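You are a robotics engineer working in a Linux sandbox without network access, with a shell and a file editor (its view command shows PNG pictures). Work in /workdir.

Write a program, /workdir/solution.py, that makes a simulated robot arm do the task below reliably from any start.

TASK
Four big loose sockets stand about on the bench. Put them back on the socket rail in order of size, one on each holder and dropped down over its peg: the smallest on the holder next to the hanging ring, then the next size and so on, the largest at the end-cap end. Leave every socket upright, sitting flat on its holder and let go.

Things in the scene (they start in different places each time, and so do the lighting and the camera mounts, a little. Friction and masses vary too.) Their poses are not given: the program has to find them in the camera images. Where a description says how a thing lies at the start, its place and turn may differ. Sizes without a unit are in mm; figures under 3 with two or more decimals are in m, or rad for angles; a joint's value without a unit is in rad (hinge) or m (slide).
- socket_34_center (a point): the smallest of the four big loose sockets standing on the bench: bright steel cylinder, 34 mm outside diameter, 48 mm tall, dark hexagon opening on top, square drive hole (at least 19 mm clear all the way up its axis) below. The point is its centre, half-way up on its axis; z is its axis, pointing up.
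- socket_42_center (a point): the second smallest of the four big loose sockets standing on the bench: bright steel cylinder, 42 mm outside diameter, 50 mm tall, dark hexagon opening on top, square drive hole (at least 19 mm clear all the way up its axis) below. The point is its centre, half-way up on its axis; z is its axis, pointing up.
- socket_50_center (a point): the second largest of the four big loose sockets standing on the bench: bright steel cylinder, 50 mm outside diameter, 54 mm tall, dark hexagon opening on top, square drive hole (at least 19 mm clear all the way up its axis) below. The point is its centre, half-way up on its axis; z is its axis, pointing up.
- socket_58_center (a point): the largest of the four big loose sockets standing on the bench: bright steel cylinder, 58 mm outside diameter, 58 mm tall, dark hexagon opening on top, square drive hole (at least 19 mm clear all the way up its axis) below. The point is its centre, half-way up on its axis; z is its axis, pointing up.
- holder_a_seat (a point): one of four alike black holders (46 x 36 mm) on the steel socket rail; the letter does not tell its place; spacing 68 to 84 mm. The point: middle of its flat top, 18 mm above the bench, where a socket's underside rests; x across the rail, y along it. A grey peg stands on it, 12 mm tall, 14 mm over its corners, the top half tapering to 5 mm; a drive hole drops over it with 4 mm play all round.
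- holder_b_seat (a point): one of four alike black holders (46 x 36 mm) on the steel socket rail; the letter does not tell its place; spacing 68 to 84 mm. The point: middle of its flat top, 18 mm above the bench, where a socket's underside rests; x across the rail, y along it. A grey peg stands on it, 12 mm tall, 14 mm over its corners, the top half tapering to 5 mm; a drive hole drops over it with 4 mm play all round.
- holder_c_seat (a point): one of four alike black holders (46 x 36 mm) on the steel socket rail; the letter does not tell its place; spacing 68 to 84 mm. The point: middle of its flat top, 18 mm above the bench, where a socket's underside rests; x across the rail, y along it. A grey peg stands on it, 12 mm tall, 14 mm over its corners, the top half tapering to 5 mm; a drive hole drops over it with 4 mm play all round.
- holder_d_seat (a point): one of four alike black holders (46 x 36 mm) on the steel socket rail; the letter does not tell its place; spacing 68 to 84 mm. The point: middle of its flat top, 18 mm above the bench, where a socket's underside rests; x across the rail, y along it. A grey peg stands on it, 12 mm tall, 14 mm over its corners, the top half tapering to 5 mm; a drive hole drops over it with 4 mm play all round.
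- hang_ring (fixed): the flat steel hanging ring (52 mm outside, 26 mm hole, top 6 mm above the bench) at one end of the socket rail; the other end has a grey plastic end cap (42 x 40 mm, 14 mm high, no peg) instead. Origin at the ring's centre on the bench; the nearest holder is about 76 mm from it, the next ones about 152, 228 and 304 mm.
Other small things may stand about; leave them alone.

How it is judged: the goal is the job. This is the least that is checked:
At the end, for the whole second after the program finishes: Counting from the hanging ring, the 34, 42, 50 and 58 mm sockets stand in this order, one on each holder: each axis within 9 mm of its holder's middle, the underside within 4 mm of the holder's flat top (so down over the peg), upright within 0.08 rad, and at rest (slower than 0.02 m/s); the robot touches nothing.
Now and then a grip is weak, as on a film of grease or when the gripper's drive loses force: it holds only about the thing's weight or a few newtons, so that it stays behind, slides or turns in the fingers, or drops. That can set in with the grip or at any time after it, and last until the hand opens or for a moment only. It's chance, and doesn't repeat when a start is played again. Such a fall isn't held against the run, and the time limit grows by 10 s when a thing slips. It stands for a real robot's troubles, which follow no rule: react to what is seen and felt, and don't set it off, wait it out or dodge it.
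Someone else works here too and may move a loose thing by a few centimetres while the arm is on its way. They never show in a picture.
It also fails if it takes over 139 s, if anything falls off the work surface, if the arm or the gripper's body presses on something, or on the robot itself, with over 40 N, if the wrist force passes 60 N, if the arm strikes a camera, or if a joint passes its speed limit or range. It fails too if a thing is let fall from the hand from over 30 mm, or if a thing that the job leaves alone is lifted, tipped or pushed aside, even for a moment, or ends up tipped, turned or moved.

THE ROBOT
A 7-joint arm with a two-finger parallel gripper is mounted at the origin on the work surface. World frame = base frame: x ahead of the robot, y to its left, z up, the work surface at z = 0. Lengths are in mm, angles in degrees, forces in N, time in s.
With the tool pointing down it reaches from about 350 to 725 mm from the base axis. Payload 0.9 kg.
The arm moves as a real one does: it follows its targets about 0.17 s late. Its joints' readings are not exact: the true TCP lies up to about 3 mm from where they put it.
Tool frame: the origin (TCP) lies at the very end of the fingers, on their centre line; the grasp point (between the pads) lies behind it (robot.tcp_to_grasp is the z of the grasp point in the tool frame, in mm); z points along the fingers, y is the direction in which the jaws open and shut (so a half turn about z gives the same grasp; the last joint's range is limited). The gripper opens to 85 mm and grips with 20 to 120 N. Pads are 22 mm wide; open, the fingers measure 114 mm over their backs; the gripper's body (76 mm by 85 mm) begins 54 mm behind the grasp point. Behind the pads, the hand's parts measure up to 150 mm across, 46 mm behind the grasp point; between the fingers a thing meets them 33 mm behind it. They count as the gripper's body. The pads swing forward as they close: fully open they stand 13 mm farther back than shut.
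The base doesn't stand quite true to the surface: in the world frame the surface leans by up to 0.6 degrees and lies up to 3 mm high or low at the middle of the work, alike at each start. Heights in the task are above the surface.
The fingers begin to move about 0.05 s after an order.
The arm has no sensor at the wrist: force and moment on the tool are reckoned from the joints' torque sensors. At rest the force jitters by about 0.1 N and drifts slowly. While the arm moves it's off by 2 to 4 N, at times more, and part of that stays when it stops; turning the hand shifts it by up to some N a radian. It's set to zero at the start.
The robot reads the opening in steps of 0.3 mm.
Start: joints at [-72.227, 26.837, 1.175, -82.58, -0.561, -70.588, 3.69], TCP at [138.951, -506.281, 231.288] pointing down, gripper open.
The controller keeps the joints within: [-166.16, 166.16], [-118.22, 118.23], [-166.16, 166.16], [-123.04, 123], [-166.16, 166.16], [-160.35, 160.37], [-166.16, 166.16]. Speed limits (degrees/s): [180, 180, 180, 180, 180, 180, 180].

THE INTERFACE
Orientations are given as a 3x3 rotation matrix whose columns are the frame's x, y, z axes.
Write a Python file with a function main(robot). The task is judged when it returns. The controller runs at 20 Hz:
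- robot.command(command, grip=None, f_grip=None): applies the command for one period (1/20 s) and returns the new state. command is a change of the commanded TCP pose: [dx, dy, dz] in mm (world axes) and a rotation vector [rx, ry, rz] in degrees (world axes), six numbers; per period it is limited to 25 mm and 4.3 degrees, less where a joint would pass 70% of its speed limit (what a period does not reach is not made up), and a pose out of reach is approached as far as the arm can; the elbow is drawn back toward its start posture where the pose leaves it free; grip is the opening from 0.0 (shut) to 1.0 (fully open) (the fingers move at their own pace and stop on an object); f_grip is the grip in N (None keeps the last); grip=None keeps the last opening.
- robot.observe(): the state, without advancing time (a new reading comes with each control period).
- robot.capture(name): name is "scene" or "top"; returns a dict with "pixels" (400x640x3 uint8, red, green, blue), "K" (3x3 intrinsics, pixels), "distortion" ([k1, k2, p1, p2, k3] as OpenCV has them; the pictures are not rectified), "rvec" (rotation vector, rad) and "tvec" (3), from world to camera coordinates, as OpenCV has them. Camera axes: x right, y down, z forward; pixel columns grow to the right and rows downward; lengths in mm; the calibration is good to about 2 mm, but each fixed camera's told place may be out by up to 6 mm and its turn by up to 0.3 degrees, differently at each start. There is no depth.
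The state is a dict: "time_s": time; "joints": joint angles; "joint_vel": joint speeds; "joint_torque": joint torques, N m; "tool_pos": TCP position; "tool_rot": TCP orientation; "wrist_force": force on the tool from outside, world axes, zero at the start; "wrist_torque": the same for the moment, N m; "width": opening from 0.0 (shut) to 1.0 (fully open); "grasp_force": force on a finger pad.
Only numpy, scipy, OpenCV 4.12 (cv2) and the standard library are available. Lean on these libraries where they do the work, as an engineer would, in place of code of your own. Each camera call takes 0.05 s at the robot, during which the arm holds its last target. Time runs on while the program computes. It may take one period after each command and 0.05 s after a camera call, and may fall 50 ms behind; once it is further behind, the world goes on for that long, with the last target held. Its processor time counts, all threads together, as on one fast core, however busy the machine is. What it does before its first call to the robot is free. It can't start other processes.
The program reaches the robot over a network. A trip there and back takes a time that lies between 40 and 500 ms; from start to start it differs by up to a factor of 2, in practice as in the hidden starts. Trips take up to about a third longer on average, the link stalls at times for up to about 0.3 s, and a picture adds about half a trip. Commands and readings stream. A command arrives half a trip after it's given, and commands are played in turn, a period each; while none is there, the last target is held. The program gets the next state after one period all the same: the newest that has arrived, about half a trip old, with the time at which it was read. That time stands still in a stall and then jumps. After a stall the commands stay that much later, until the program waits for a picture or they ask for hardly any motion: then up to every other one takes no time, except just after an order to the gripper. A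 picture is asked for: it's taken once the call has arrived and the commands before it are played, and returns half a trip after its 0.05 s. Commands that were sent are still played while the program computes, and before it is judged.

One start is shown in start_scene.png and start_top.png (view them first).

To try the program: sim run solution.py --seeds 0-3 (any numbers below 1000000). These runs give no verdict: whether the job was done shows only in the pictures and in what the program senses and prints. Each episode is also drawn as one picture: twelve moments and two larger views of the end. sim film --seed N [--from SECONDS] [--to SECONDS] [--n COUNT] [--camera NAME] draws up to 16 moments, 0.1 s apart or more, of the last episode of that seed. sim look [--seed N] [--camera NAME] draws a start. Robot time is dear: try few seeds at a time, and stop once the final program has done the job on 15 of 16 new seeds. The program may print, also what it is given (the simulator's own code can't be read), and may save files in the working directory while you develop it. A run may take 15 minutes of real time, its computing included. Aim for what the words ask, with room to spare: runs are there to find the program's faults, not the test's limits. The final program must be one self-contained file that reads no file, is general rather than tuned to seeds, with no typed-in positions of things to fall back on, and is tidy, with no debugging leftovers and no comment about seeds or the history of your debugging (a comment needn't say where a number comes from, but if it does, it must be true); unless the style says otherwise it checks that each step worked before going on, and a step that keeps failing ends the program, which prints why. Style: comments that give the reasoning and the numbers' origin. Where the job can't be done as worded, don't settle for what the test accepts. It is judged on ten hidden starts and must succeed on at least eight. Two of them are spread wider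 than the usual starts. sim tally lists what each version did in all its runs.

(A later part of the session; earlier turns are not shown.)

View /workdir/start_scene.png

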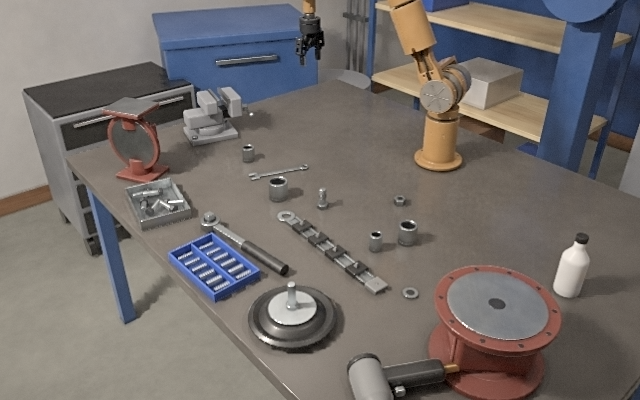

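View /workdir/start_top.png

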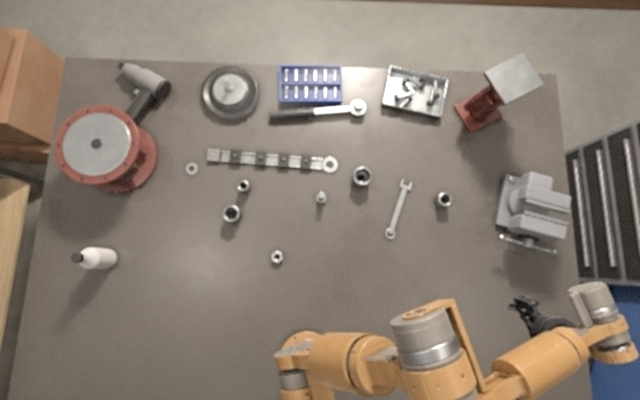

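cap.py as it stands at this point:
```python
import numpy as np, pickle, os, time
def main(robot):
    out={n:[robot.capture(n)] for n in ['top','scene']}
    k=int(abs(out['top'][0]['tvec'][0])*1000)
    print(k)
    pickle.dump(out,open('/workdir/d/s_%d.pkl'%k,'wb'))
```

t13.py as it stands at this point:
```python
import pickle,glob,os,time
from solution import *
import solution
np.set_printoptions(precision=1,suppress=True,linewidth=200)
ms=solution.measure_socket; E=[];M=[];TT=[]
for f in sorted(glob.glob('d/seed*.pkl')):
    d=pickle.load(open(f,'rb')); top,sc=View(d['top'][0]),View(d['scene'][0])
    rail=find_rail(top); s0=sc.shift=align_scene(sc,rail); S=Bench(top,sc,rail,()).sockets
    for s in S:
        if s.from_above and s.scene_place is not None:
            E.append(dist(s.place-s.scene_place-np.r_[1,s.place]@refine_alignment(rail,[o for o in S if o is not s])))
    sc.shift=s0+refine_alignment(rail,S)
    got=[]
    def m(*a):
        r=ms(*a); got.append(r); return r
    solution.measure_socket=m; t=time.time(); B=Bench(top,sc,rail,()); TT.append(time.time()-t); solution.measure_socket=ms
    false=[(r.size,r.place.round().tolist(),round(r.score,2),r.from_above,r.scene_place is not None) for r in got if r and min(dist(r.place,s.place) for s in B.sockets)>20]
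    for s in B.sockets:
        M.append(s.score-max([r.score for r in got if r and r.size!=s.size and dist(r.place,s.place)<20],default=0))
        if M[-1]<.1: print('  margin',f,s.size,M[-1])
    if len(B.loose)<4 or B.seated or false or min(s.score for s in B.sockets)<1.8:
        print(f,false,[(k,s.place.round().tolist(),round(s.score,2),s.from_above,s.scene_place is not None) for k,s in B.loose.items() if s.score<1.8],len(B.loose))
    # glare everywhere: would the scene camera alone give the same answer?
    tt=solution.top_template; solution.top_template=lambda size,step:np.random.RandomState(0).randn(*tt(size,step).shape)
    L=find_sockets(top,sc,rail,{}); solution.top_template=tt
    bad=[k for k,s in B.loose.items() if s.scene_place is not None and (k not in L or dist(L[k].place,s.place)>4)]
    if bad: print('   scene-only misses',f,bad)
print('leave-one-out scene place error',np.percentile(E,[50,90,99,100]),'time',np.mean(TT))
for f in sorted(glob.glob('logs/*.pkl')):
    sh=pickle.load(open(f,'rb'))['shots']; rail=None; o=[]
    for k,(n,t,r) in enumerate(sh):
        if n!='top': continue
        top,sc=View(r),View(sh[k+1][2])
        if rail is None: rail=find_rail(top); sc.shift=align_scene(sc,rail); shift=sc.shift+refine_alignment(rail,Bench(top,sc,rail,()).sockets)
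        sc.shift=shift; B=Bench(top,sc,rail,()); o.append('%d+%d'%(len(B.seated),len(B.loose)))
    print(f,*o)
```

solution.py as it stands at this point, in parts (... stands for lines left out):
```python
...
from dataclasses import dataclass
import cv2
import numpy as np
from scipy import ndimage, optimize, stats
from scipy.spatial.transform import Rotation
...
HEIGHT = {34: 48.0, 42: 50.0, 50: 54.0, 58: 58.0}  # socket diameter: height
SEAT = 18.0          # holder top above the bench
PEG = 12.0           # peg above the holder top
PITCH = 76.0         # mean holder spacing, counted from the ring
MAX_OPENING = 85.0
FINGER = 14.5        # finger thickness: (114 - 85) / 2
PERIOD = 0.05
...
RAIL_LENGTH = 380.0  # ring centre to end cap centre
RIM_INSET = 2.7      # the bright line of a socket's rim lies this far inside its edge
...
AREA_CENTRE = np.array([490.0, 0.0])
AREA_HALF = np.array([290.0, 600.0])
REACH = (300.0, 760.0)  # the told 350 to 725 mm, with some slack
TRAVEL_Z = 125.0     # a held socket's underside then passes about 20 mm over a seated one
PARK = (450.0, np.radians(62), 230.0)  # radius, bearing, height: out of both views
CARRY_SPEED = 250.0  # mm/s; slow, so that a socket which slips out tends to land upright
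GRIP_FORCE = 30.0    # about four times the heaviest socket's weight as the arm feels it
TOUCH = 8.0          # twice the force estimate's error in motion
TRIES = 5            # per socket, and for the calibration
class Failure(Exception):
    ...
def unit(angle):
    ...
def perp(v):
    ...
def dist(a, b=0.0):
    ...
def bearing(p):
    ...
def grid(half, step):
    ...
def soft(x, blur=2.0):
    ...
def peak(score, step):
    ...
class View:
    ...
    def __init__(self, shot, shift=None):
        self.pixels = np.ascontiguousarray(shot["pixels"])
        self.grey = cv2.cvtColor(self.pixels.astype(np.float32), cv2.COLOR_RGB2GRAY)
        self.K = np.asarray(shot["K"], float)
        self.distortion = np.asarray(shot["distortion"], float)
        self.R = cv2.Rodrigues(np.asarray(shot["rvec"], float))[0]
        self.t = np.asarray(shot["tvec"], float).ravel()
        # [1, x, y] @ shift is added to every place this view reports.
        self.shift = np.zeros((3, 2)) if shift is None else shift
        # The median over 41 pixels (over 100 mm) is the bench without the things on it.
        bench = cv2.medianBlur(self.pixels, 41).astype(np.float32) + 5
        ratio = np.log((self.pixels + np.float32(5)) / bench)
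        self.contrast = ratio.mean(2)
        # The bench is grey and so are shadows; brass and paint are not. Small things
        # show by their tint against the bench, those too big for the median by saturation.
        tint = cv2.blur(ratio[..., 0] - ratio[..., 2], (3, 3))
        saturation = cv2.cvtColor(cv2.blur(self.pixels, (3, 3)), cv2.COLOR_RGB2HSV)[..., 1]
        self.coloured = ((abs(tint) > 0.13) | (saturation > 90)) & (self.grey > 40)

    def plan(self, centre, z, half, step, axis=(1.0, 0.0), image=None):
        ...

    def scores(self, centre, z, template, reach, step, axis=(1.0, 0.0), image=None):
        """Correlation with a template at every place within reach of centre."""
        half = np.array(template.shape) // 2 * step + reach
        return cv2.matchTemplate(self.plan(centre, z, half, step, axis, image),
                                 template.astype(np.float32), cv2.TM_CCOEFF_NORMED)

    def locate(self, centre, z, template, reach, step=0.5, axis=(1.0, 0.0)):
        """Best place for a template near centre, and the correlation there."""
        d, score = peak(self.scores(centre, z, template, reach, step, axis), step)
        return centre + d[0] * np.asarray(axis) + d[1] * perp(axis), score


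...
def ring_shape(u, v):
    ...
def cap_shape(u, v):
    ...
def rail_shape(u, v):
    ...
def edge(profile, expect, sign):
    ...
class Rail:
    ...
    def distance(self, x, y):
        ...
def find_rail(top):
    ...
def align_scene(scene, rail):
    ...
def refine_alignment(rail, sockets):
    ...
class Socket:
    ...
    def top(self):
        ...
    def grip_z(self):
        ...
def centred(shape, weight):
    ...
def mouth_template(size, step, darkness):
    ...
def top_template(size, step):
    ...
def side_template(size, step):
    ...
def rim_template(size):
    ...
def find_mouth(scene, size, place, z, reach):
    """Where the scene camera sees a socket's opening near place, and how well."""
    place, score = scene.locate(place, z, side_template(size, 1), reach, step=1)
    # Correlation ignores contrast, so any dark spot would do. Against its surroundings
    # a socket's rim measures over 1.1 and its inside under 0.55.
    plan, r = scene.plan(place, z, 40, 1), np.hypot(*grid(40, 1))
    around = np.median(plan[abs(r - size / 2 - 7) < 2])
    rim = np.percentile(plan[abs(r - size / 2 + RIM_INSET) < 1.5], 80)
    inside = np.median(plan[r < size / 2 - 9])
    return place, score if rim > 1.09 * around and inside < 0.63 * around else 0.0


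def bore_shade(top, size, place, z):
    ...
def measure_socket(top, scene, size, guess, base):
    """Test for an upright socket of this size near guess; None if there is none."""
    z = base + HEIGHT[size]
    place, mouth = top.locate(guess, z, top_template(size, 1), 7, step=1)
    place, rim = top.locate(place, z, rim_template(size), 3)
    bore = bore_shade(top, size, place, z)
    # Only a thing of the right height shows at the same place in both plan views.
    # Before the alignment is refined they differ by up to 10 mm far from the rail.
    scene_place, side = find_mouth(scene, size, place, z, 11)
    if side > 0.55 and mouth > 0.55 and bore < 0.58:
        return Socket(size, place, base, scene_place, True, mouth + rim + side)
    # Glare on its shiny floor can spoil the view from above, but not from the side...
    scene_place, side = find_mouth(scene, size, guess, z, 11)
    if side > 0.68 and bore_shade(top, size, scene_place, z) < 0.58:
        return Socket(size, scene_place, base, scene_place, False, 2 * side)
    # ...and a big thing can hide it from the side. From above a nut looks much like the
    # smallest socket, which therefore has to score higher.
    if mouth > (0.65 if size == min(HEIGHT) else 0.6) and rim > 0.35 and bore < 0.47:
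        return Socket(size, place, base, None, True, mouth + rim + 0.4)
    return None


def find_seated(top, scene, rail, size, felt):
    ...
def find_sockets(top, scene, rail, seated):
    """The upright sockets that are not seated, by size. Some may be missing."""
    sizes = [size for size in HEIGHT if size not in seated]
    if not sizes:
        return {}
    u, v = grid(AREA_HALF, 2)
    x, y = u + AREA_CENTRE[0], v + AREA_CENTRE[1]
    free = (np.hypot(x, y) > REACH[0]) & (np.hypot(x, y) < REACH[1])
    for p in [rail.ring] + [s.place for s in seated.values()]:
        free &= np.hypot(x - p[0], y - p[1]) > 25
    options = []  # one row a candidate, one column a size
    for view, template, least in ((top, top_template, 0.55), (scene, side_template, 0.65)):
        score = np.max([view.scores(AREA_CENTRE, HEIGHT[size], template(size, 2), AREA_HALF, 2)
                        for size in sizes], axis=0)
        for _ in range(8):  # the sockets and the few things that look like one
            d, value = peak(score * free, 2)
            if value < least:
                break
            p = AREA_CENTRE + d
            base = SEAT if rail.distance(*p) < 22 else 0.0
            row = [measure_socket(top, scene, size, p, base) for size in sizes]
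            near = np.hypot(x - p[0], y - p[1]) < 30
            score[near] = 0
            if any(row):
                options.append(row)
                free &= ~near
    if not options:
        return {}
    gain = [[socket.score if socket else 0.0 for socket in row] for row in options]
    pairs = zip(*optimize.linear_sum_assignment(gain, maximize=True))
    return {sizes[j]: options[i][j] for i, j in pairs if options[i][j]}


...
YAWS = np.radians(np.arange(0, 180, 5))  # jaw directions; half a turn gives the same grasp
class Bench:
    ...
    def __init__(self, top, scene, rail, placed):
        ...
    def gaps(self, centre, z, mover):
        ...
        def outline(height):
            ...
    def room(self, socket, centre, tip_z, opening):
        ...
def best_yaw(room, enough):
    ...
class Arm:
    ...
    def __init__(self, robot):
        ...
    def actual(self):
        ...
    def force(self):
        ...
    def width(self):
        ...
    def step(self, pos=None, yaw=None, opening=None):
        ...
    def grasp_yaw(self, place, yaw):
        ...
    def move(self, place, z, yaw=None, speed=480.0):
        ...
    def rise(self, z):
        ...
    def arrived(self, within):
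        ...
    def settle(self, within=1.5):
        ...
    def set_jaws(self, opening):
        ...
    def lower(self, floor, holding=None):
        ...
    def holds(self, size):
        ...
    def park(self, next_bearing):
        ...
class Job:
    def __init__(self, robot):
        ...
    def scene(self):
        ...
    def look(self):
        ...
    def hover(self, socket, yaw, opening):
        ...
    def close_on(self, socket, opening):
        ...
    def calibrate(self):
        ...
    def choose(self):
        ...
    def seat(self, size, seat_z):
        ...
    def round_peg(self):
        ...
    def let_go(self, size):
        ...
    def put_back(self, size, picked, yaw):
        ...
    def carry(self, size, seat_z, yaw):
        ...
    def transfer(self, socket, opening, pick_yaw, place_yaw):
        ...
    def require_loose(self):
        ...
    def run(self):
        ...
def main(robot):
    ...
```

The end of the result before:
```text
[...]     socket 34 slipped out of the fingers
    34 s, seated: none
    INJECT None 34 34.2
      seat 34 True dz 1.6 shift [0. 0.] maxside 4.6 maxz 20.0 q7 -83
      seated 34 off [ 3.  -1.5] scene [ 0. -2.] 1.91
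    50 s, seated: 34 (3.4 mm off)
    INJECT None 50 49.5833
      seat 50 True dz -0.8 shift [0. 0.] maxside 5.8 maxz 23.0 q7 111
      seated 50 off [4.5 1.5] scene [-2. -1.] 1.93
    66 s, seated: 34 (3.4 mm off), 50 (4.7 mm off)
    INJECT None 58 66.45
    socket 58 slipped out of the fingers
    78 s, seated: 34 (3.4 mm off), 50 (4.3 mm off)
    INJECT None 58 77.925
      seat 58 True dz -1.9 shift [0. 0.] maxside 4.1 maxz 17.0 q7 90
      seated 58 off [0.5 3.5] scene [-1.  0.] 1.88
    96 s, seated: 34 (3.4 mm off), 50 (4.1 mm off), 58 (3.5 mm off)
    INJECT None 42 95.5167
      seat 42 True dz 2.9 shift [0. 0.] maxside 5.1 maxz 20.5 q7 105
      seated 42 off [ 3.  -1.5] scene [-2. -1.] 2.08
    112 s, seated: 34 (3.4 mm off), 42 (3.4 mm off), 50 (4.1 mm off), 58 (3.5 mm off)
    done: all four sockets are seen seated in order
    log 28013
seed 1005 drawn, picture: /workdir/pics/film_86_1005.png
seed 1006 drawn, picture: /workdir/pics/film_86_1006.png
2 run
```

```bash
cd /workdir; cat > gl.py <<'E'
import pickle,numpy as np,sys
for f in sys.argv[1:]:
    S=pickle.load(open(f'logs/{f}.pkl','rb'))['states']; n=0
    for i,(c,k,s) in enumerate(S):
        if k['grip']==0.0:
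            n+=1
            if n<3: continue
            X=[x[2] for x in S[i+4:i+44:2]]
            print(f,'t=%.1f'%s['time_s']); 
            for key,fn in (('z',lambda x:x['tool_pos'][2]),('w',lambda x:x['width']*85),('g',lambda x:x['grasp_force']),('Fz',lambda x:x['wrist_force'][2])): print('  %2s'%key,' '.join('%5.1f'%fn(x) for x in X))
E
python3 gl.py 11567 28013
cat > t15.py <<'E'
import pickle
from solution import *
sh=pickle.load(open('logs/291.pkl','rb'))['shots']; rail=None
for k,(n,t,r) in enumerate(sh):
    if n!='top' or t>45: continue
    top,sc=View(r),View(sh[k+1][2])
    if rail is None: rail=find_rail(top); sc.shift=align_scene(sc,rail); shift=sc.shift+refine_alignment(rail,Bench(top,sc,rail,()).sockets)
    sc.shift=shift; B=Bench(top,sc,rail,()); print(t,[(s.size,s.place.round(),round(s.score,2),s.from_above) for s in B.sockets])
    if len(B.sockets)<4: cv2.imwrite('v0.png',np.vstack([v.plan(np.array([500.,0]),56,(200,560),.8) for v in (top,sc)]).clip(0,255).astype('u1'))
E
python3 t15.py
```

View /workdir/v0.png

```text
11567 t=24.7
   z  25.6  25.8  25.8  25.8  25.8  26.6  35.6  52.8  72.2  91.6 107.9 118.6 123.0 124.2 124.8 125.3 125.3 127.3 126.7 127.0
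   w  35.1  31.9  31.9  31.9  31.9  31.9  31.9  31.9  31.9  31.9  31.9  31.9  31.9  31.9  31.9  31.9  31.9  31.9  31.9  31.9
   g   0.0  31.1  31.0  30.8  30.7  30.1  30.0  30.0  30.0  30.1  30.1  30.1  30.1  30.1  30.1  30.1  30.1  30.1  30.1  30.1
  Fz   1.3   8.8   7.6   6.7   5.7  -1.9  -4.0  -2.5  -3.3  -3.5  -3.3  -2.1  -3.0  -3.2  -3.5  -4.4  -4.4  -2.3  -2.6  -3.0
11567 t=45.7
   z  28.6  28.5  28.6  28.6  28.6  28.6  28.6  28.9  34.8  50.5  70.7  90.7 107.5 118.0 122.4 123.6 124.5 124.8 126.6 128.6
   w  68.0  54.9  48.2  48.2  48.2  48.2  48.2  48.2  48.2  48.2  48.2  48.2  48.2  48.2  48.2  48.2  47.4  47.4  47.4  47.4
   g   0.0   0.0  32.3  32.3  32.5  32.8  32.7  31.9  31.9  31.9  31.9  32.0  32.0  32.0  32.0  32.0  45.4  45.5  45.5  45.5
  Fz   0.5   0.6  15.0  16.1  18.6  21.0  18.8  -6.8  -8.6  -7.9  -6.1  -5.6  -3.5  -4.4  -5.6  -5.8  -4.2  -5.6  -5.8  -5.5
11567 t=66.3
   z  26.5  26.3  26.5  26.5  26.0  25.7  25.5  27.6  35.9  54.4  75.2  93.8 111.5 120.8 123.6 124.3 124.7 125.1 127.3 130.3
   w  58.6  44.4  40.4  40.4  40.7  40.7  40.7  40.7  40.7  37.5  21.7   7.0   0.0   0.0   0.0   0.0   0.0   0.0   0.0   0.0
   g   0.0   0.0  32.3  32.5  13.1   8.9   8.8   8.0   6.8   0.0   0.0   0.0   0.0   0.0   0.0   0.0   0.0   0.0   0.0   0.0
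  Fz  -0.1  -0.1  14.1  16.4   0.8   0.6   0.4  -1.5  -3.9  -2.9  -1.9  -1.1  -0.2  -0.6  -1.3  -1.6  -1.6  -1.8  -1.4  -1.4
11567 t=75.3
   z  26.6  26.8  26.9  26.9  26.9  27.7  37.1  56.1  77.2  97.0 111.1 120.5 123.2 124.0 124.6 125.0 125.7 126.5 127.6 127.9
   w  42.0  40.7  40.7  40.7  40.7  40.7  40.7  40.7  40.7  40.7  40.7  40.7  40.7  40.7  40.7  40.7  40.7  40.7  40.7  40.7
   g   2.7  30.9  30.8  30.8  30.7  30.7  30.8  30.8  30.8  30.8  30.8  30.8  30.8  30.8  30.8  30.8  30.8  30.8  30.8  30.8
  Fz   2.3  10.4   9.5   8.8   7.9  -5.1  -6.5  -3.6  -4.6  -4.5  -3.7  -3.4  -3.8  -4.0  -3.9  -3.9  -4.1  -3.6  -3.9  -3.4
11567 t=93.7
   z  30.5  30.3  30.5  30.5  30.5  30.5  30.5  30.5  30.8  37.1  55.2  76.5  95.8 110.9 119.8 122.9 123.7 124.3 124.9 125.2
   w  76.0  66.9  56.2  56.2  56.2  56.2  56.2  56.2  56.2  56.2  56.2  56.2  56.2  56.2  56.2  56.2  56.2  56.2  56.2  56.2
   g   0.0   0.0  35.0  34.7  34.8  34.9  34.9  34.8  33.4  33.5  33.5  33.6  33.6  33.6  33.6  33.6  33.6  33.6  33.6  33.6
  Fz   0.5   0.7  11.9  10.1  12.2  13.4  13.0  11.0  -8.1  -9.9  -7.9  -5.4  -6.6  -5.8  -6.7  -7.2  -7.1  -7.0  -7.4  -7.5
28013 t=30.8
   z  25.9  25.9  25.9  25.9  25.9  26.3  32.8  49.1  68.7  87.0 105.6 117.3 122.3 123.9 124.5 125.1 127.5 129.9 133.0 138.4
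   w  33.2  33.2  33.2  33.2  33.2  33.2  31.9  32.1  31.6  17.1   0.8   0.0   0.0   0.0   0.0   0.0   0.0   0.0   0.0   0.0
   g  32.0  30.1  30.2  30.1  30.2  30.0  27.9  18.0   0.0   0.0   0.0   0.0   0.0   0.0   0.0   0.0   0.0   0.0   0.0   0.0
  Fz  11.5  10.1  10.2  10.2  10.5  -3.0  -4.2  -3.1  -1.7  -1.7  -0.7  -1.7  -0.8  -1.1  -0.7  -0.8  -1.1  -1.1  -0.5   1.0
28013 t=40.4
   z  25.7  25.7  25.7  25.7  25.9  30.4  46.0  63.6  84.9 101.3 114.5 121.8 123.7 124.3 124.8 126.0 127.7 127.8 126.9 126.2
   w  31.9  31.9  31.9  31.9  31.9  31.9  31.9  31.9  31.9  31.9  31.9  31.9  31.9  31.9  31.9  31.9  31.9  31.9  31.9  31.9
   g  32.5  32.1  32.4  32.5  30.9  30.9  30.9  30.9  30.9  30.9  30.9  30.9  30.9  30.9  30.9  30.9  30.9  30.9  30.9  30.9
  Fz  12.0  10.0  12.5  13.2  -3.9  -4.6  -3.5  -2.8  -2.8  -2.7  -2.4  -2.2  -3.1  -3.5  -4.4  -4.5  -3.3  -3.0  -1.7  -3.7
28013 t=55.8
   z  28.6  28.6  28.6  28.6  28.9  34.5  47.8  69.1  89.2 107.5 118.0 122.2 123.6 124.3 125.1 127.0 128.0 127.9 127.8 127.8
   w  49.5  49.5  49.5  49.5  49.5  49.5  49.5  49.5  49.5  49.5  49.5  49.5  49.5  49.5  49.5  49.5  49.5  49.5  49.5  49.5
   g  29.6  30.8  30.7  30.4  31.9  32.0  32.0  32.0  32.0  32.0  32.0  32.0  32.0  32.0  32.0  32.0  32.0  32.0  32.0  32.0
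  Fz  16.8  23.7  22.0  17.6  -4.9  -7.4  -7.3  -6.7  -6.0  -4.5  -5.1  -5.7  -6.6  -6.2  -6.9  -5.9  -5.6  -4.8  -4.5  -4.6
28013 t=75.1
   z  30.6  30.9  30.9  30.6  30.6  30.9  38.1  56.2  73.1  94.5 111.5 120.0 123.5 124.2 124.7 125.6 129.1 133.8 142.5 153.3
   w  60.8  55.7  55.7  55.7  55.7  55.7  55.7  54.1  41.2  24.4   7.0   0.0   0.0   0.0   0.0   0.0   0.0   0.0   0.0   0.0
   g   0.0  34.2  34.2  33.0  33.0  32.4  32.3  31.0   0.0   0.0   0.0   0.0   0.0   0.0   0.0   0.0   0.0   0.0   0.0   0.0
  Fz   1.3  17.6  17.5   1.8   2.1  -2.4  -3.3  -2.5  -0.8   0.2  -0.1  -1.0  -1.3  -1.7  -1.7  -1.9  -1.2   0.3  -1.1  -1.2
28013 t=83.3
   z  30.9  30.9  30.9  30.9  31.1  36.1  50.1  71.6  91.3 107.6 118.1 122.0 123.5 124.3 124.8 125.5 126.5 127.8 127.7 126.8
   w  56.5  56.5  56.5  56.5  56.5  56.5  56.5  56.5  56.5  56.5  56.5  56.5  56.5  56.5  56.5  56.5  56.5  56.5  56.5  56.5
   g  29.0  31.7  31.6  31.8  32.5  33.0  32.9  33.0  33.0  33.0  33.0  33.0  33.0  33.0  33.0  33.0  33.0  33.0  33.0  33.0
  Fz  21.6  18.2  18.3  18.9  -4.3  -8.6  -6.9  -7.0  -7.3  -6.0  -6.3  -7.4  -7.6  -7.7  -8.3  -7.7  -6.8  -6.1  -5.5  -5.8
28013 t=101.1
   z  26.6  26.6  26.6  26.6  26.6  26.6  28.1  36.6  54.4  76.8  95.0 110.7 119.7 122.9 123.9 124.5 124.9 125.3 126.1 127.4
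   w  50.6  40.4  40.4  40.4  40.4  40.4  40.4  40.4  40.4  40.4  40.4  40.4  40.4  40.4  40.4  40.4  40.4  40.4  40.4  40.4
   g   0.0  30.9  31.2  31.5  31.7  30.9  30.8  30.8  30.8  30.8  30.8  30.8  30.8  30.8  30.8  30.8  30.8  30.8  30.8  30.8
  Fz   1.4  13.8  17.5  20.6  22.4  13.9  -4.7  -5.5  -5.8  -3.9  -3.7  -2.9  -2.2  -2.2  -2.9  -2.8  -2.8  -2.4  -2.5  -2.9
0.125 [(34, array([482., -84.]), 2.09, True), (58, array([ 414., -450.]), 2.1, True), (50, array([554., 242.]), 2.01, True), (42, array([500., 192.]), 2.0, True)]
5.55 [(42, array([500., 192.]), 2.04, True), (50, array([554., 243.]), 1.95, True), (58, array([ 414., -450.]), 2.03, True), (34, array([511., -68.]), 1.61, True)]
22.725 [(42, array([500., 192.]), 2.03, True), (50, array([554., 243.]), 1.95, True), (58, array([ 414., -450.]), 1.97, True)]
40.75 [(34, array([ 560., -143.]), 1.89, True), (42, array([500., 192.]), 2.04, True), (50, array([554., 243.]), 1.95, True), (58, array([ 414., -450.]), 1.99, True)]
```

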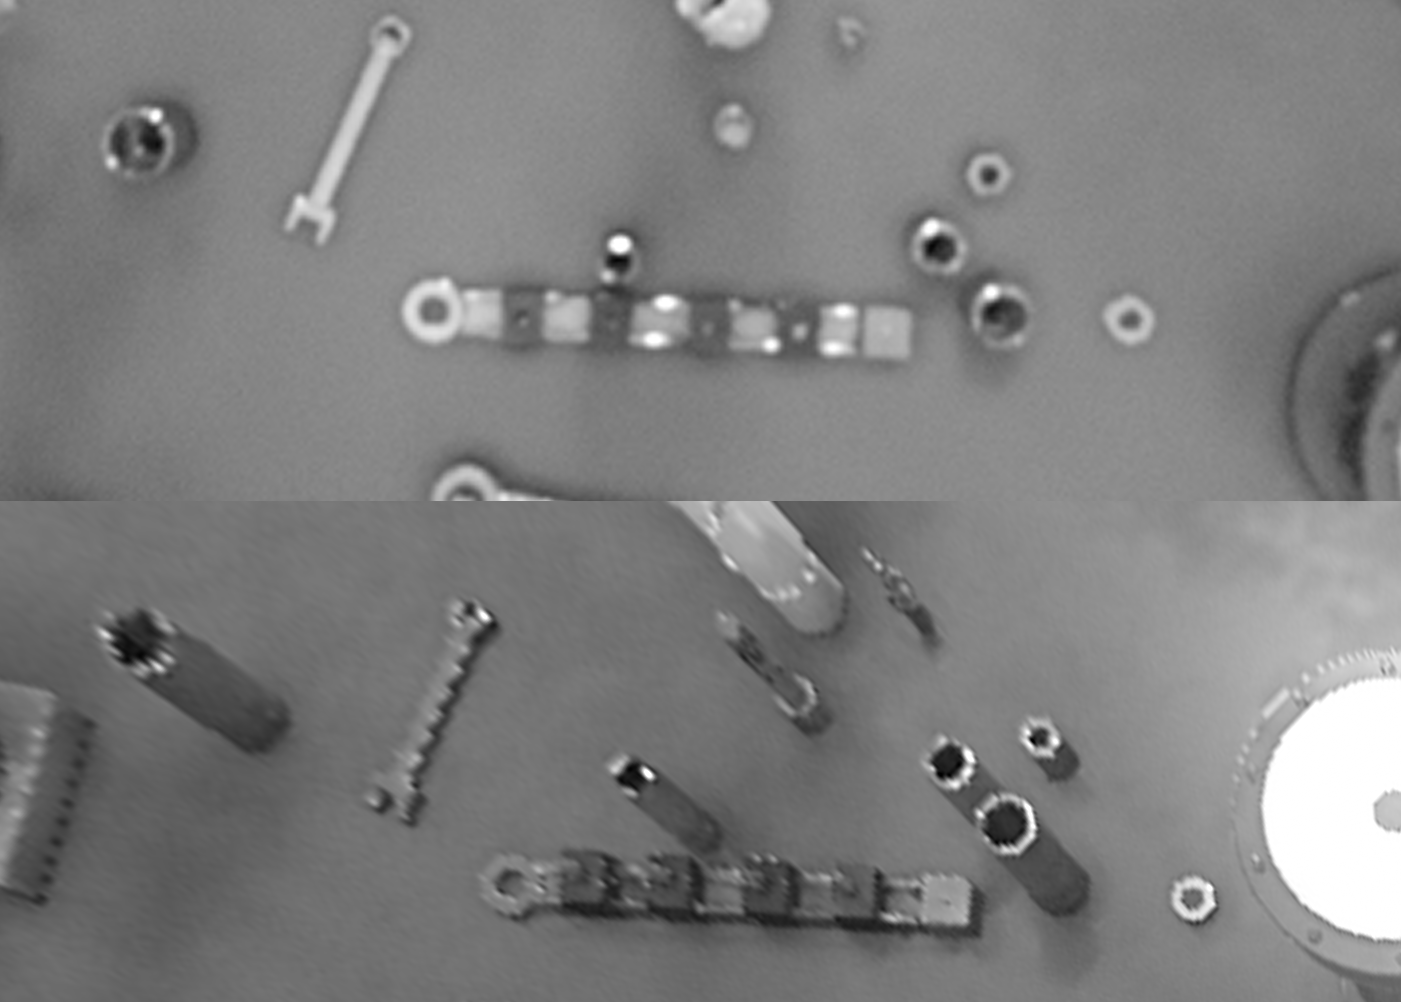

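```bash
cd /workdir; cat > t16.py <<'E'
import pickle,glob
from solution import *
np.set_printoptions(precision=2,suppress=True,linewidth=200)
sets=[]
def add(a,b,rail=None,shift=None):
    top,sc=View(a),View(b)
    if rail is None:
        rail=find_rail(top); sc.shift=align_scene(sc,rail); shift=sc.shift+refine_alignment(rail,Bench(top,sc,rail,()).sockets)
    sc.shift=shift; S=Bench(top,sc,rail,()).sockets
    if len(S)==3 and f=='logs/291.pkl': S.append(Socket(34,np.array([507.,-63.]),0,np.array([507.,-63.]),True,0))
    sets.append((top,sc,S)); return rail,shift
for f in sorted(glob.glob('d/seed*.pkl')):
    d=pickle.load(open(f,'rb')); add(d['top'][0],d['scene'][0])
for f in sorted(glob.glob('logs/*.pkl')):
    sh=pickle.load(open(f,'rb'))['shots']; st=()
    for k,(n,t,r) in enumerate(sh):
        if n=='top': st=add(r,sh[k+1][2],*st)
for v in [v for s in sets for v in s[:2]]: v.raw=v.grey; v.b=cv2.medianBlur(v.grey.astype('u1'),41).astype('f4')
for hi,lo in (9,0),(1.7,0),(1.5,0),(1.3,0),(1.5,.4),(1.3,.5),(1.2,.6):
    R=[]
    for top,sc,S in sets:
        for v in top,sc: v.grey=np.clip(v.raw,lo*v.b,hi*v.b)
        for s in S:
            p,m=top.locate(s.place,s.top,top_template(s.size,1),5,step=1); p,r=top.locate(p,s.top,rim_template(s.size),3)
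            q,sd=sc.locate(s.place,s.top,side_template(s.size,1),7,step=1) if s.scene_place is not None else (p,np.nan)
            R.append((m,r,sd,-dist(p,q)))
    print(hi,lo,np.nanpercentile(R,[0,1,5,50],axis=0).T.ravel())
E
OMP_NUM_THREADS=1 python3 t16.py
```

```text
9 0 [ 0.39  0.41  0.62  0.76  0.25  0.28  0.37  0.46  0.61  0.63  0.71  0.81 -3.16 -2.96 -2.    0.  ]
1.7 0 [ 0.38  0.41  0.62  0.77  0.25  0.28  0.37  0.46  0.63  0.66  0.73  0.83 -3.16 -3.02 -2.   -0.5 ]
1.5 0 [ 0.38  0.41  0.63  0.77  0.25  0.28  0.37  0.45  0.65  0.69  0.74  0.84 -3.16 -2.67 -2.   -0.5 ]
1.3 0 [ 0.38  0.42  0.64  0.79  0.26  0.29  0.36  0.44  0.66  0.72  0.76  0.85 -3.16 -2.92 -2.   -0.71]
1.5 0.4 [ 0.37  0.4   0.62  0.77  0.26  0.3   0.39  0.48  0.56  0.65  0.7   0.82 -3.16 -2.69 -2.   -1.  ]
1.3 0.5 [ 0.36  0.41  0.64  0.77  0.28  0.31  0.4   0.49  0.56  0.65  0.69  0.81 -3.35 -3.16 -2.06 -1.  ]
1.2 0.6 [ 0.36  0.42  0.63  0.75  0.3   0.32  0.41  0.5   0.54  0.61  0.66  0.79 -4.12 -3.33 -2.5  -1.  ]
```

```bash
cd /workdir; python3 - <<'E'
s=open('solution.py').read()
def rep(a,b,n=1):
    global s
    assert s.count(a)==n,(a,s.count(a))
    s=s.replace(a,b)
rep('''        self.contrast = ratio.mean(2)
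''','''        self.contrast = ratio.mean(2)
        # Highlights are cut off: one glint on a rim would outweigh the rest of it.
        self.matte = np.minimum(self.grey, 1.3 * cv2.cvtColor(bench - 5, cv2.COLOR_RGB2GRAY))
''')
rep("def locate(self, centre, z, template, reach, step=0.5, axis=(1.0, 0.0)):","def locate(self, centre, z, template, reach, step=0.5, axis=(1.0, 0.0), image=None):")
rep("reach, step, axis), step)","reach, step, axis, image), step)")
rep("side_template(size, 1), reach, step=1)","side_template(size, 1), reach, 1, image=scene.matte)")
rep("top_template(size, 1), 7, step=1)","top_template(size, 1), 7, 1, image=top.matte)")
rep("rim_template(size), 3)","rim_template(size), 3, image=top.matte)")
rep('''AREA_HALF, 2)
                        for size in sizes]''','''AREA_HALF, 2,
                                    image=view.matte) for size in sizes]''')
open('solution.py','w').write(s)
E
python3 - <<'E'
s=open('/workdir/t13.py').read()
s=s.replace("sc.shift=shift; B=Bench(top,sc,rail,()); o.append('%d+%d'%(len(B.seated),len(B.loose)))","sc.shift=shift; got=[]; solution.measure_socket=m; B=Bench(top,sc,rail,()); solution.measure_socket=ms; o.append('%d+%d'%(len(B.seated),len(B.loose))+str([(r.size,r.place.round().tolist(),round(r.score,2)) for r in got if r and min(dist(r.place,s.place) for s in B.sockets)>20] or ''))")
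open('/workdir/t13.py','w').write(s)
E
OMP_NUM_THREADS=1 python3 t13.py; awk 'length>100' solution.py
```

```text
d/seed00.pkl [] [(34, [544.0, 448.0], 1.7, True, False)] 4
d/seed1005.pkl [] [(58, [599.0, 374.0], 1.74, False, True)] 4
d/seed1006.pkl [] [(58, [447.0, -343.0], 1.71, False, True)] 4
d/seed104.pkl [] [(58, [478.0, 46.0], 1.79, True, True)] 4
d/seed113.pkl [] [(34, [554.0, 428.0], 1.71, True, False)] 4
d/seed119.pkl [] [(42, [476.0, 459.0], 1.61, True, False)] 4
   scene-only misses d/seed129.pkl [34]
   scene-only misses d/seed132.pkl [34]
  margin d/seed16.pkl 58 0.015238910913467407
d/seed20.pkl [(42, [742.0, -161.0], 1.37, False, True)] [] 4
leave-one-out scene place error [1.1 2.4 3.9 4.3] time 0.7535579167306423
logs/1079.pkl 0+4 0+4 1+3 2+2 3+1 4+0
logs/11251.pkl 0+4 0+4 0+4 1+3 1+3 1+3 2+2 3+1 4+0
logs/11567.pkl 0+4 0+4 1+3 2+2 2+2 3+1 4+0
logs/1433.pkl 0+4 0+4 1+3 2+2 3+1 4+0
logs/19356.pkl 0+4 0+4 0+4 0+4 0+3 0+2 1+1 2+1 2+1 2+1
logs/20532.pkl 0+4 0+4 1+3 2+2 3+1 4+0
logs/23625.pkl 0+4 0+4 1+3 2+2 2+2 3+1 3+1 4+0
logs/2691.pkl 0+4 0+4 1+3 2+2 3+1 4+0
logs/28013.pkl 0+4 0+4[(34, [471.0, 210.0], 1.46)] 0+4 0+4 1+3 2+2 2+2 3+1 4+0
logs/291.pkl 0+4 0+4 0+4 1+3 2+2 3+1 4+0
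logs/39640.pkl 0+4 0+4 1+3 2+2 3+1 4+0
logs/44833.pkl 0+4 0+4 1+3 2+2 3+1 4+0
logs/46138.pkl 0+4 0+4 1+3 1+3 2+2 3+1 4+0
```

```bash
cd /workdir; sed -i 's/if side > 0.68 and bore_shade/if side > 0.72 and bore_shade/' solution.py; cat > t15.py <<'E'
import pickle
from solution import *
sh=pickle.load(open('logs/19356.pkl','rb'))['shots']; rail=None
for k,(n,t,r) in enumerate(sh):
    if n!='top': continue
    top,sc=View(r),View(sh[k+1][2])
    if rail is None: rail=find_rail(top); sc.shift=align_scene(sc,rail); shift=sc.shift+refine_alignment(rail,Bench(top,sc,rail,()).sockets)
    sc.shift=shift; B=Bench(top,sc,rail,()); print(t,[(s.size,s.place.round().tolist(),round(s.score,2),s.from_above) for s in B.loose.values()])
E
python3 t15.py | tail -3;  OMP_NUM_THREADS=1 python3 t13.py | grep -v scene-only
```

```text
101.7417 []
102.325 []
102.9917 []
d/seed00.pkl [] [(34, [544.0, 448.0], 1.7, True, False)] 4
d/seed1005.pkl [] [(58, [599.0, 374.0], 1.74, False, True)] 4
d/seed1006.pkl [] [(58, [447.0, -343.0], 1.71, False, True)] 4
d/seed104.pkl [] [(58, [478.0, 46.0], 1.79, True, True)] 4
d/seed113.pkl [] [(34, [554.0, 428.0], 1.71, True, False)] 4
d/seed119.pkl [] [(42, [476.0, 459.0], 1.61, True, False)] 4
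  margin d/seed16.pkl 58 0.015238910913467407
leave-one-out scene place error [1.1 2.4 3.9 4.3] time 0.6916250586509705
logs/1079.pkl 0+4 0+4 1+3 2+2 3+1 4+0
logs/11251.pkl 0+4 0+4 0+4 1+3 1+3 1+3 2+2 3+1 4+0
logs/11567.pkl 0+4 0+4 1+3 2+2 2+2 3+1 4+0
logs/1433.pkl 0+4 0+4 1+3 2+2 3+1 4+0
logs/19356.pkl 0+4 0+4 0+4 0+4 0+3 0+2 1+1 2+0 2+0 2+0
logs/20532.pkl 0+4 0+4 1+3 2+2 3+1 4+0
logs/23625.pkl 0+4 0+4 1+3 2+2 2+2 3+1 3+1 4+0
logs/2691.pkl 0+4 0+4 1+3 2+2 3+1 4+0
logs/28013.pkl 0+4 0+4[(34, [471.0, 210.0], 1.46)] 0+4 0+4 1+3 2+2 2+2 3+1 4+0
logs/291.pkl 0+4 0+4 0+4 1+3 2+2 3+1 4+0
logs/39640.pkl 0+4 0+4 1+3 2+2 3+1 4+0
logs/44833.pkl 0+4 0+4 1+3 2+2 3+1 4+0
logs/46138.pkl 0+4 0+4 1+3 1+3 2+2 3+1 4+0
```

```bash
cd /workdir; sim run solution.py --seeds 2000-2007 | grep -v drawn
```

```text
seed 2000: ran (89.89 s, 2.42 s of it while the program computed)
  peaks (forces smoothed over 0.04 s; joint_speed as a share of its limit): {'wrist_N': 24.44, 'joint_speed': 0.59}; upsets: ['socket_34 was moved 18 mm at 3.9 s']
  printed:
    camera offset [-0.7 -1.2] mm
    36 s, seated: 42 (0.5 mm off)
    54 s, seated: 34 (0.5 mm off), 42 (0.5 mm off)
    72 s, seated: 34 (0.5 mm off), 42 (0.5 mm off), 50 (0.5 mm off)
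    88 s, seated: 34 (0.5 mm off), 42 (0.5 mm off), 50 (0.5 mm off), 58 (0.7 mm off)
    done: all four sockets are seen seated in order
seed 2001: ran (94.46 s, 2.61 s of it while the program computed)
  peaks (forces smoothed over 0.04 s; joint_speed as a share of its limit): {'wrist_N': 24.92, 'joint_speed': 0.52}
  printed:
    camera offset [-0.6 -3.2] mm
    39 s, seated: 58 (1.6 mm off)
    57 s, seated: 42 (2.7 mm off), 58 (1.6 mm off)
    74 s, seated: 34 (1.8 mm off), 42 (2.2 mm off), 58 (1.6 mm off)
    93 s, seated: 34 (2.1 mm off), 42 (2.7 mm off), 50 (1.6 mm off), 58 (1.6 mm off)
    done: all four sockets are seen seated in order
seed 2002: ran (94.52 s, 2.9 s of it while the program computed)
  peaks (forces smoothed over 0.04 s; joint_speed as a share of its limit): {'wrist_N': 24.52, 'joint_speed': 0.34}
  printed:
    camera offset [-2.3 -5.7] mm
    37 s, seated: 58 (0.5 mm off)
    55 s, seated: 50 (0.7 mm off), 58 (0.5 mm off)
    74 s, seated: 34 (1.6 mm off), 50 (0.7 mm off), 58 (0.5 mm off)
    93 s, seated: 34 (1.6 mm off), 42 (0.7 mm off), 50 (0.7 mm off), 58 (0.5 mm off)
    done: all four sockets are seen seated in order
seed 2003: ran (74.86 s, 1.82 s of it while the program computed)
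  peaks (forces smoothed over 0.04 s; joint_speed as a share of its limit): {'wrist_N': 22.29, 'joint_speed': 0.34}
  printed:
    camera offset [ 2.1 -3.2] mm
    36 s, seated: 50 (1.6 mm off)
    54 s, seated: 42 (2.1 mm off), 50 (1.6 mm off)
    71 s, seated: 34 (3.9 mm off), 42 (2.1 mm off), 50 (1.6 mm off)
    stopped: no upright socket of size [58] in reach
seed 2004: ran (91.08 s, 2.58 s of it while the program computed)
  peaks (forces smoothed over 0.04 s; joint_speed as a share of its limit): {'wrist_N': 24.04, 'joint_speed': 0.41}; upsets: ['socket_34 was moved 35 mm at 3.1 s']
  printed:
    camera offset [ 0.1 -0.3] mm
    36 s, seated: 34 (2.5 mm off)
    53 s, seated: 34 (2.5 mm off), 42 (2.5 mm off)
    72 s, seated: 34 (2.5 mm off), 42 (2.5 mm off), 58 (2.8 mm off)
    89 s, seated: 34 (2.5 mm off), 42 (2.5 mm off), 50 (2.1 mm off), 58 (2.8 mm off)
    done: all four sockets are seen seated in order
seed 2005: ran (97.2 s, 3.57 s of it while the program computed)
  peaks (forces smoothed over 0.04 s; joint_speed as a share of its limit): {'wrist_N': 28.91, 'joint_speed': 0.56}; upsets: ['socket_34 was moved 27 mm at 4.0 s']
  printed:
    socket 34 is not where it was; looking again
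    camera offset [-2.  -0.5] mm
    41 s, seated: 58 (0.7 mm off)
    59 s, seated: 34 (1.5 mm off), 58 (1.1 mm off)
    77 s, seated: 34 (1.6 mm off), 50 (2.1 mm off), 58 (1.1 mm off)
    95 s, seated: 34 (1.6 mm off), 42 (1.6 mm off), 50 (2.1 mm off), 58 (1.1 mm off)
    done: all four sockets are seen seated in order
seed 2006: ran (72.97 s, 2.81 s of it while the program computed)
  peaks (forces smoothed over 0.04 s; joint_speed as a share of its limit): {'wrist_N': 20.7, 'joint_speed': 0.59}; upsets: ['socket_34 was moved 24 mm at 51.0 s']
  printed:
    camera offset [-8.2  0.1] mm
    34 s, seated: 42 (2.2 mm off)
    52 s, seated: 42 (1.8 mm off), 50 (1.8 mm off)
    70 s, seated: 42 (1.4 mm off), 50 (1.8 mm off), 58 (2.9 mm off)
    stopped: no upright socket of size [34] in reach
seed 2007: ran (94.86 s, 3.18 s of it while the program computed)
  peaks (forces smoothed over 0.04 s; joint_speed as a share of its limit): {'wrist_N': 28.11, 'joint_speed': 0.34}; upsets: ['socket_34 was moved 34 mm at 2.8 s']
  printed:
    camera offset [-2.4 -1.7] mm
    36 s, seated: 42 (1.0 mm off)
    55 s, seated: 42 (0.7 mm off), 50 (2.0 mm off)
    75 s, seated: 42 (0.7 mm off), 50 (1.6 mm off), 58 (1.8 mm off)
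    93 s, seated: 34 (0.7 mm off), 42 (0.7 mm off), 50 (1.6 mm off), 58 (1.8 mm off)
    done: all four sockets are seen seated in order
8 run
```

```bash
cd /workdir; ls pics | grep -E '200[36]'; cp pics/film_*_2003.png v0.png; cp pics/film_*_2006.png v1.png;  sim run cap.py --seeds 2003 > cap.log;  sim run cap.py --seeds 2006 >> cap.log; python3 - <<'E'
import re,os
t=open('cap.log').read()
for s,k in re.findall(r'seed (\d+): ran.*?printed:\s+(\d+)',t,re.S): os.rename(f'd/s_{k}.pkl',f'd/seed{int(s):02d}.pkl')
import pickle
from solution import *
T=[]
for f in (2003,2006):
    d=pickle.load(open(f'd/seed{f}.pkl','rb')); top,sc=View(d['top'][0]),View(d['scene'][0])
    rail=find_rail(top); sc.shift=align_scene(sc,rail); sc.shift+=refine_alignment(rail,Bench(top,sc,rail,()).sockets); B=Bench(top,sc,rail,())
    print(f,sc.shift,[(k,s.place.round().tolist(),round(s.score,2),s.from_above,s.scene_place is not None) for k,s in B.loose.items()])
    T+=[v.plan(np.array([500.,0]),54,(200,600),1) for v in (top,sc)]
cv2.imwrite('v2.png',np.vstack(T).clip(0,255).astype('u1'))
E
```

View /workdir/v2.png

View /workdir/v1.png

```text
film_94_2003.png
film_94_2006.png
2003 [[-3.36091866e-01 -1.01050096e+00]
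 [ 9.68108044e-04  1.62533270e-03]
 [-6.42350968e-03 -4.45020811e-03]] [(42, [416.0, 178.0], 2.2, True, True), (34, [472.0, -385.0], 2.12, True, True), (50, [470.0, -220.0], 2.08, True, True)]
2006 [[ 8.67693172e+00  8.51789408e+00]
 [-2.13364431e-03 -4.01241582e-03]
 [-8.91114337e-03 -1.81352152e-02]] [(50, [476.0, -384.0], 2.1, True, True), (42, [501.0, -61.0], 1.96, True, True), (58, [559.0, 143.0], 1.94, True, True)]
```

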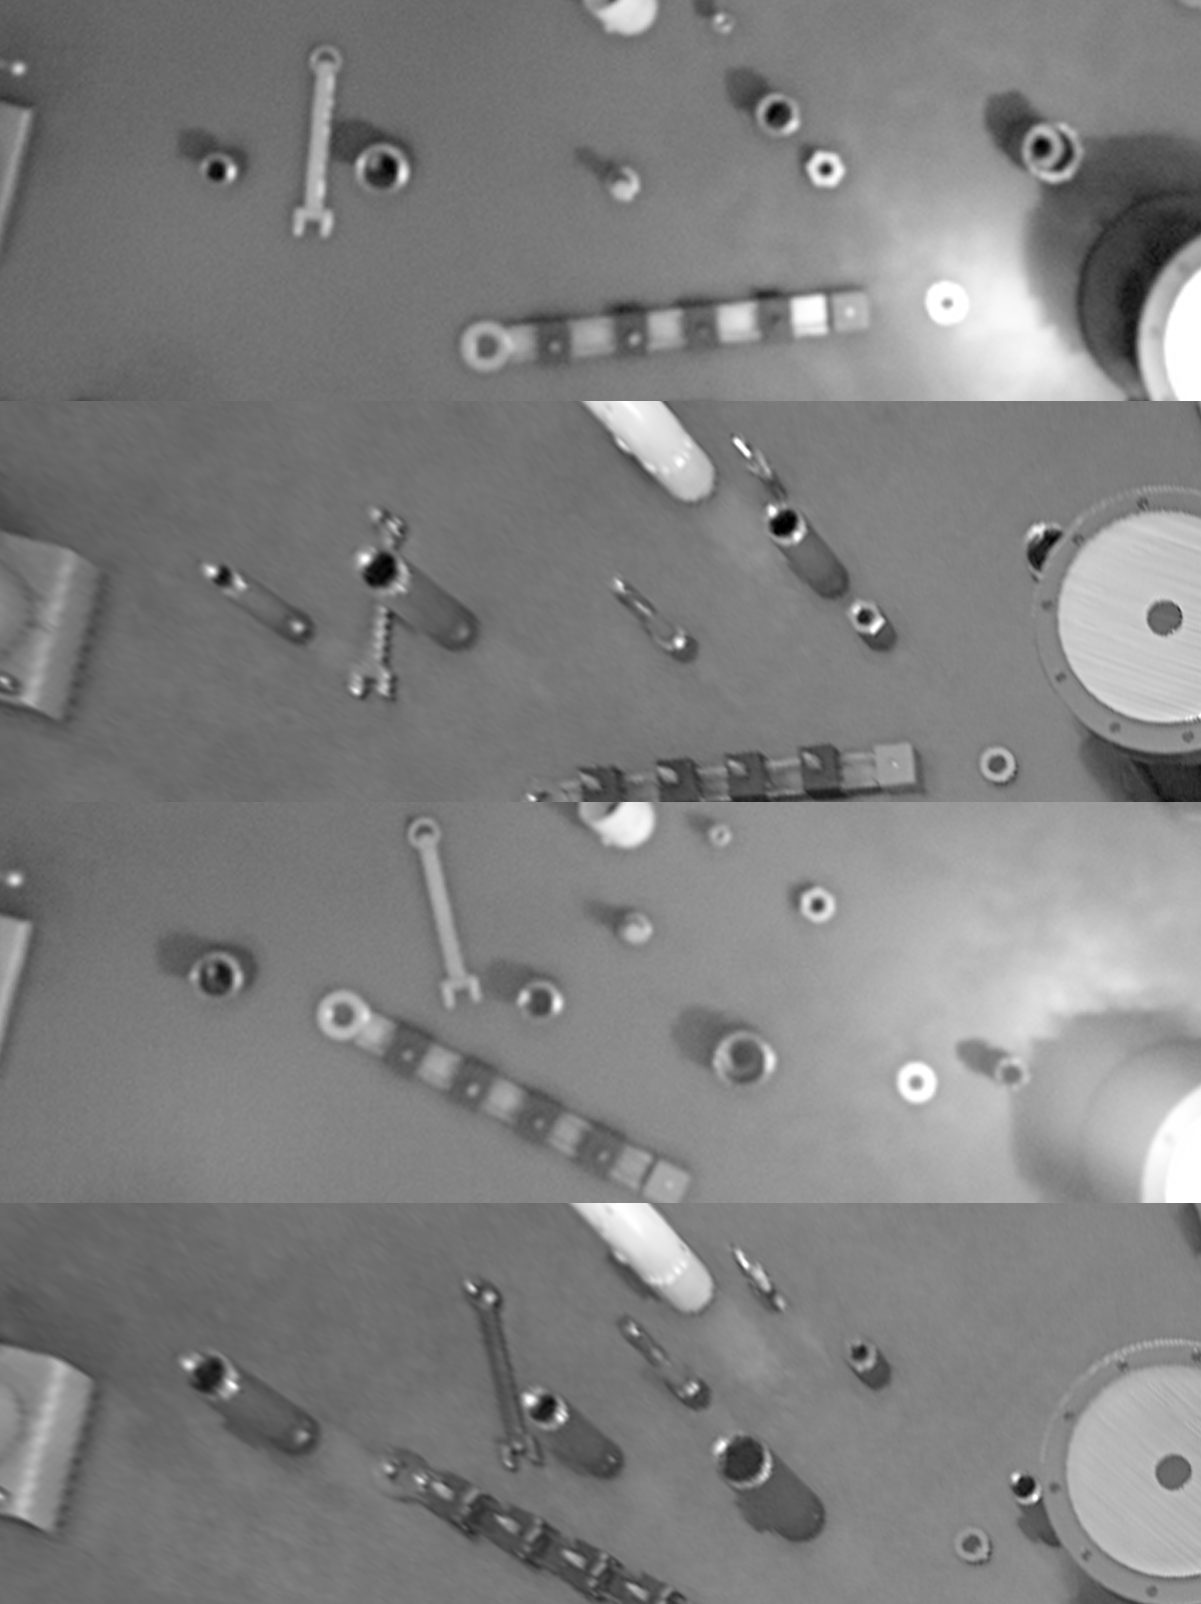

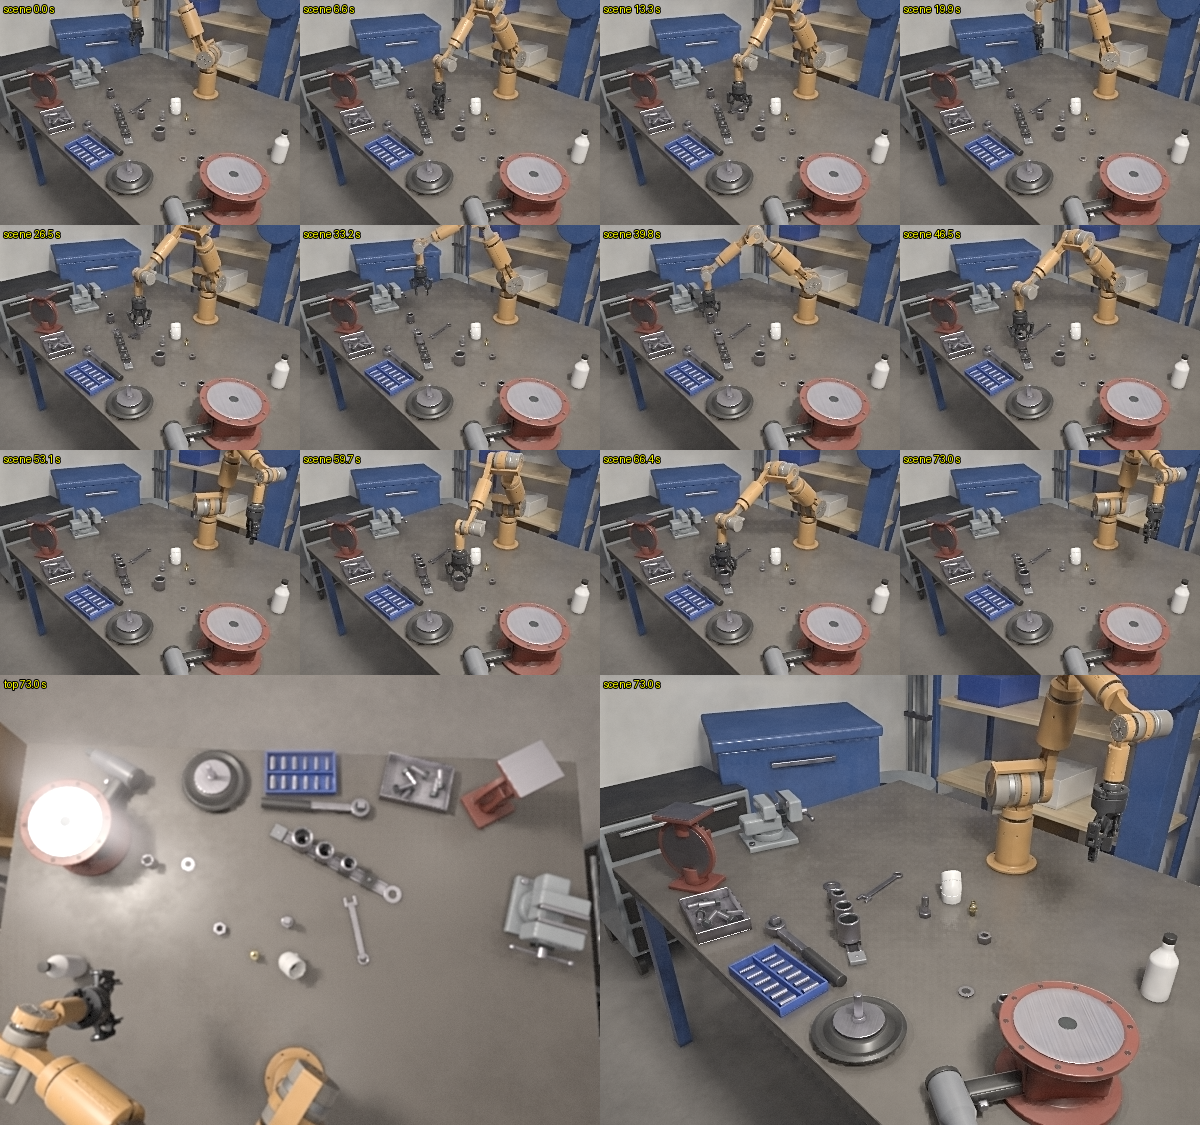

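```bash
cd /workdir; mkdir -p lk; time (for s in $(seq 3000 3299); do f=$(sim look --seed $s --camera top | awk '{print $2}'); mv $f lk/$s.png; done)
cat > t17.py <<'E'
import pickle,glob
from solution import *
from multiprocessing import Pool
nom=pickle.load(open('d/seed01.pkl','rb'))['top'][0]
def f(s):
    top=View(dict(nom,pixels=cv2.imread(f'lk/{s}.png')[...,::-1]))
    try: rail=find_rail(top)
    except Failure: return s,'RAIL'
    sc=View(nom); sc.grey=sc.matte=100+np.random.rand(400,640).astype('f4')
    L=find_sockets(top,sc,rail,{})
    return s,[k for k in HEIGHT if k not in L or L[k].score<1.47]
R=[r for r in Pool(4).map(f,range(3000,3300)) if r[1]]; print(len(R),R); pickle.dump(R,open('hard.pkl','wb'))
E
OMP_NUM_THREADS=1 python3 t17.py
```

```text
89 [(3000, [58]), (3007, [58]), (3008, [58]), (3010, [58]), (3012, [58]), (3014, [58]), (3015, [50, 58]), (3021, [58]), (3023, [58]), (3025, [58]), (3027, [58]), (3031, [58]), (3038, [58]), (3044, [58]), (3047, [58]), (3052, [58]), (3054, [58]), (3057, [50]), (3066, [42]), (3071, [58]), (3072, [50, 58]), (3074, [58]), (3075, [58]), (3076, [58]), (3079, [58]), (3085, [50]), (3086, [50, 58]), (3092, [58]), (3093, [58]), (3101, [58]), (3107, [58]), (3108, [58]), (3109, [58]), (3111, [34, 50, 58]), (3124, [58]), (3127, [58]), (3128, [58]), (3135, [58]), (3142, [58]), (3145, [58]), (3148, [58]), (3149, [34]), (3151, [58]), (3153, [58]), (3156, [58]), (3159, [58]), (3164, [58]), (3165, [58]), (3168, [58]), (3174, [58]), (3175, [34]), (3181, [58]), (3183, [58]), (3188, [58]), (3192, [50]), (3204, [58]), (3208, [58]), (3214, [58]), (3219, [58]), (3221, [34]), (3223, [42, 50]), (3226, [58]), (3229, [58]), (3230, [50, 58]), (3231, [58]), (3233, [58]), (3238, [58]), (3239, [50]), (3243, [58]), (3244, [58]), (3248, [58]), (3250, [58]), (3251, [58]), (3254, [58]), (3257, [58]), (3259, [42]), (3260, [58]), (3262, [34, 42]), (3264, [50]), (3267, [58]), (3271, [58]), (3274, [34, 58]), (3281, [34, 58]), (3284, [58]), (3286,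 [58]), (3288, [50, 58]), (3289, [58]), (3290, [50, 58]), (3299, [42])]

real	21m40.877s
user	0m13.837s
sys	0m4.616s
```

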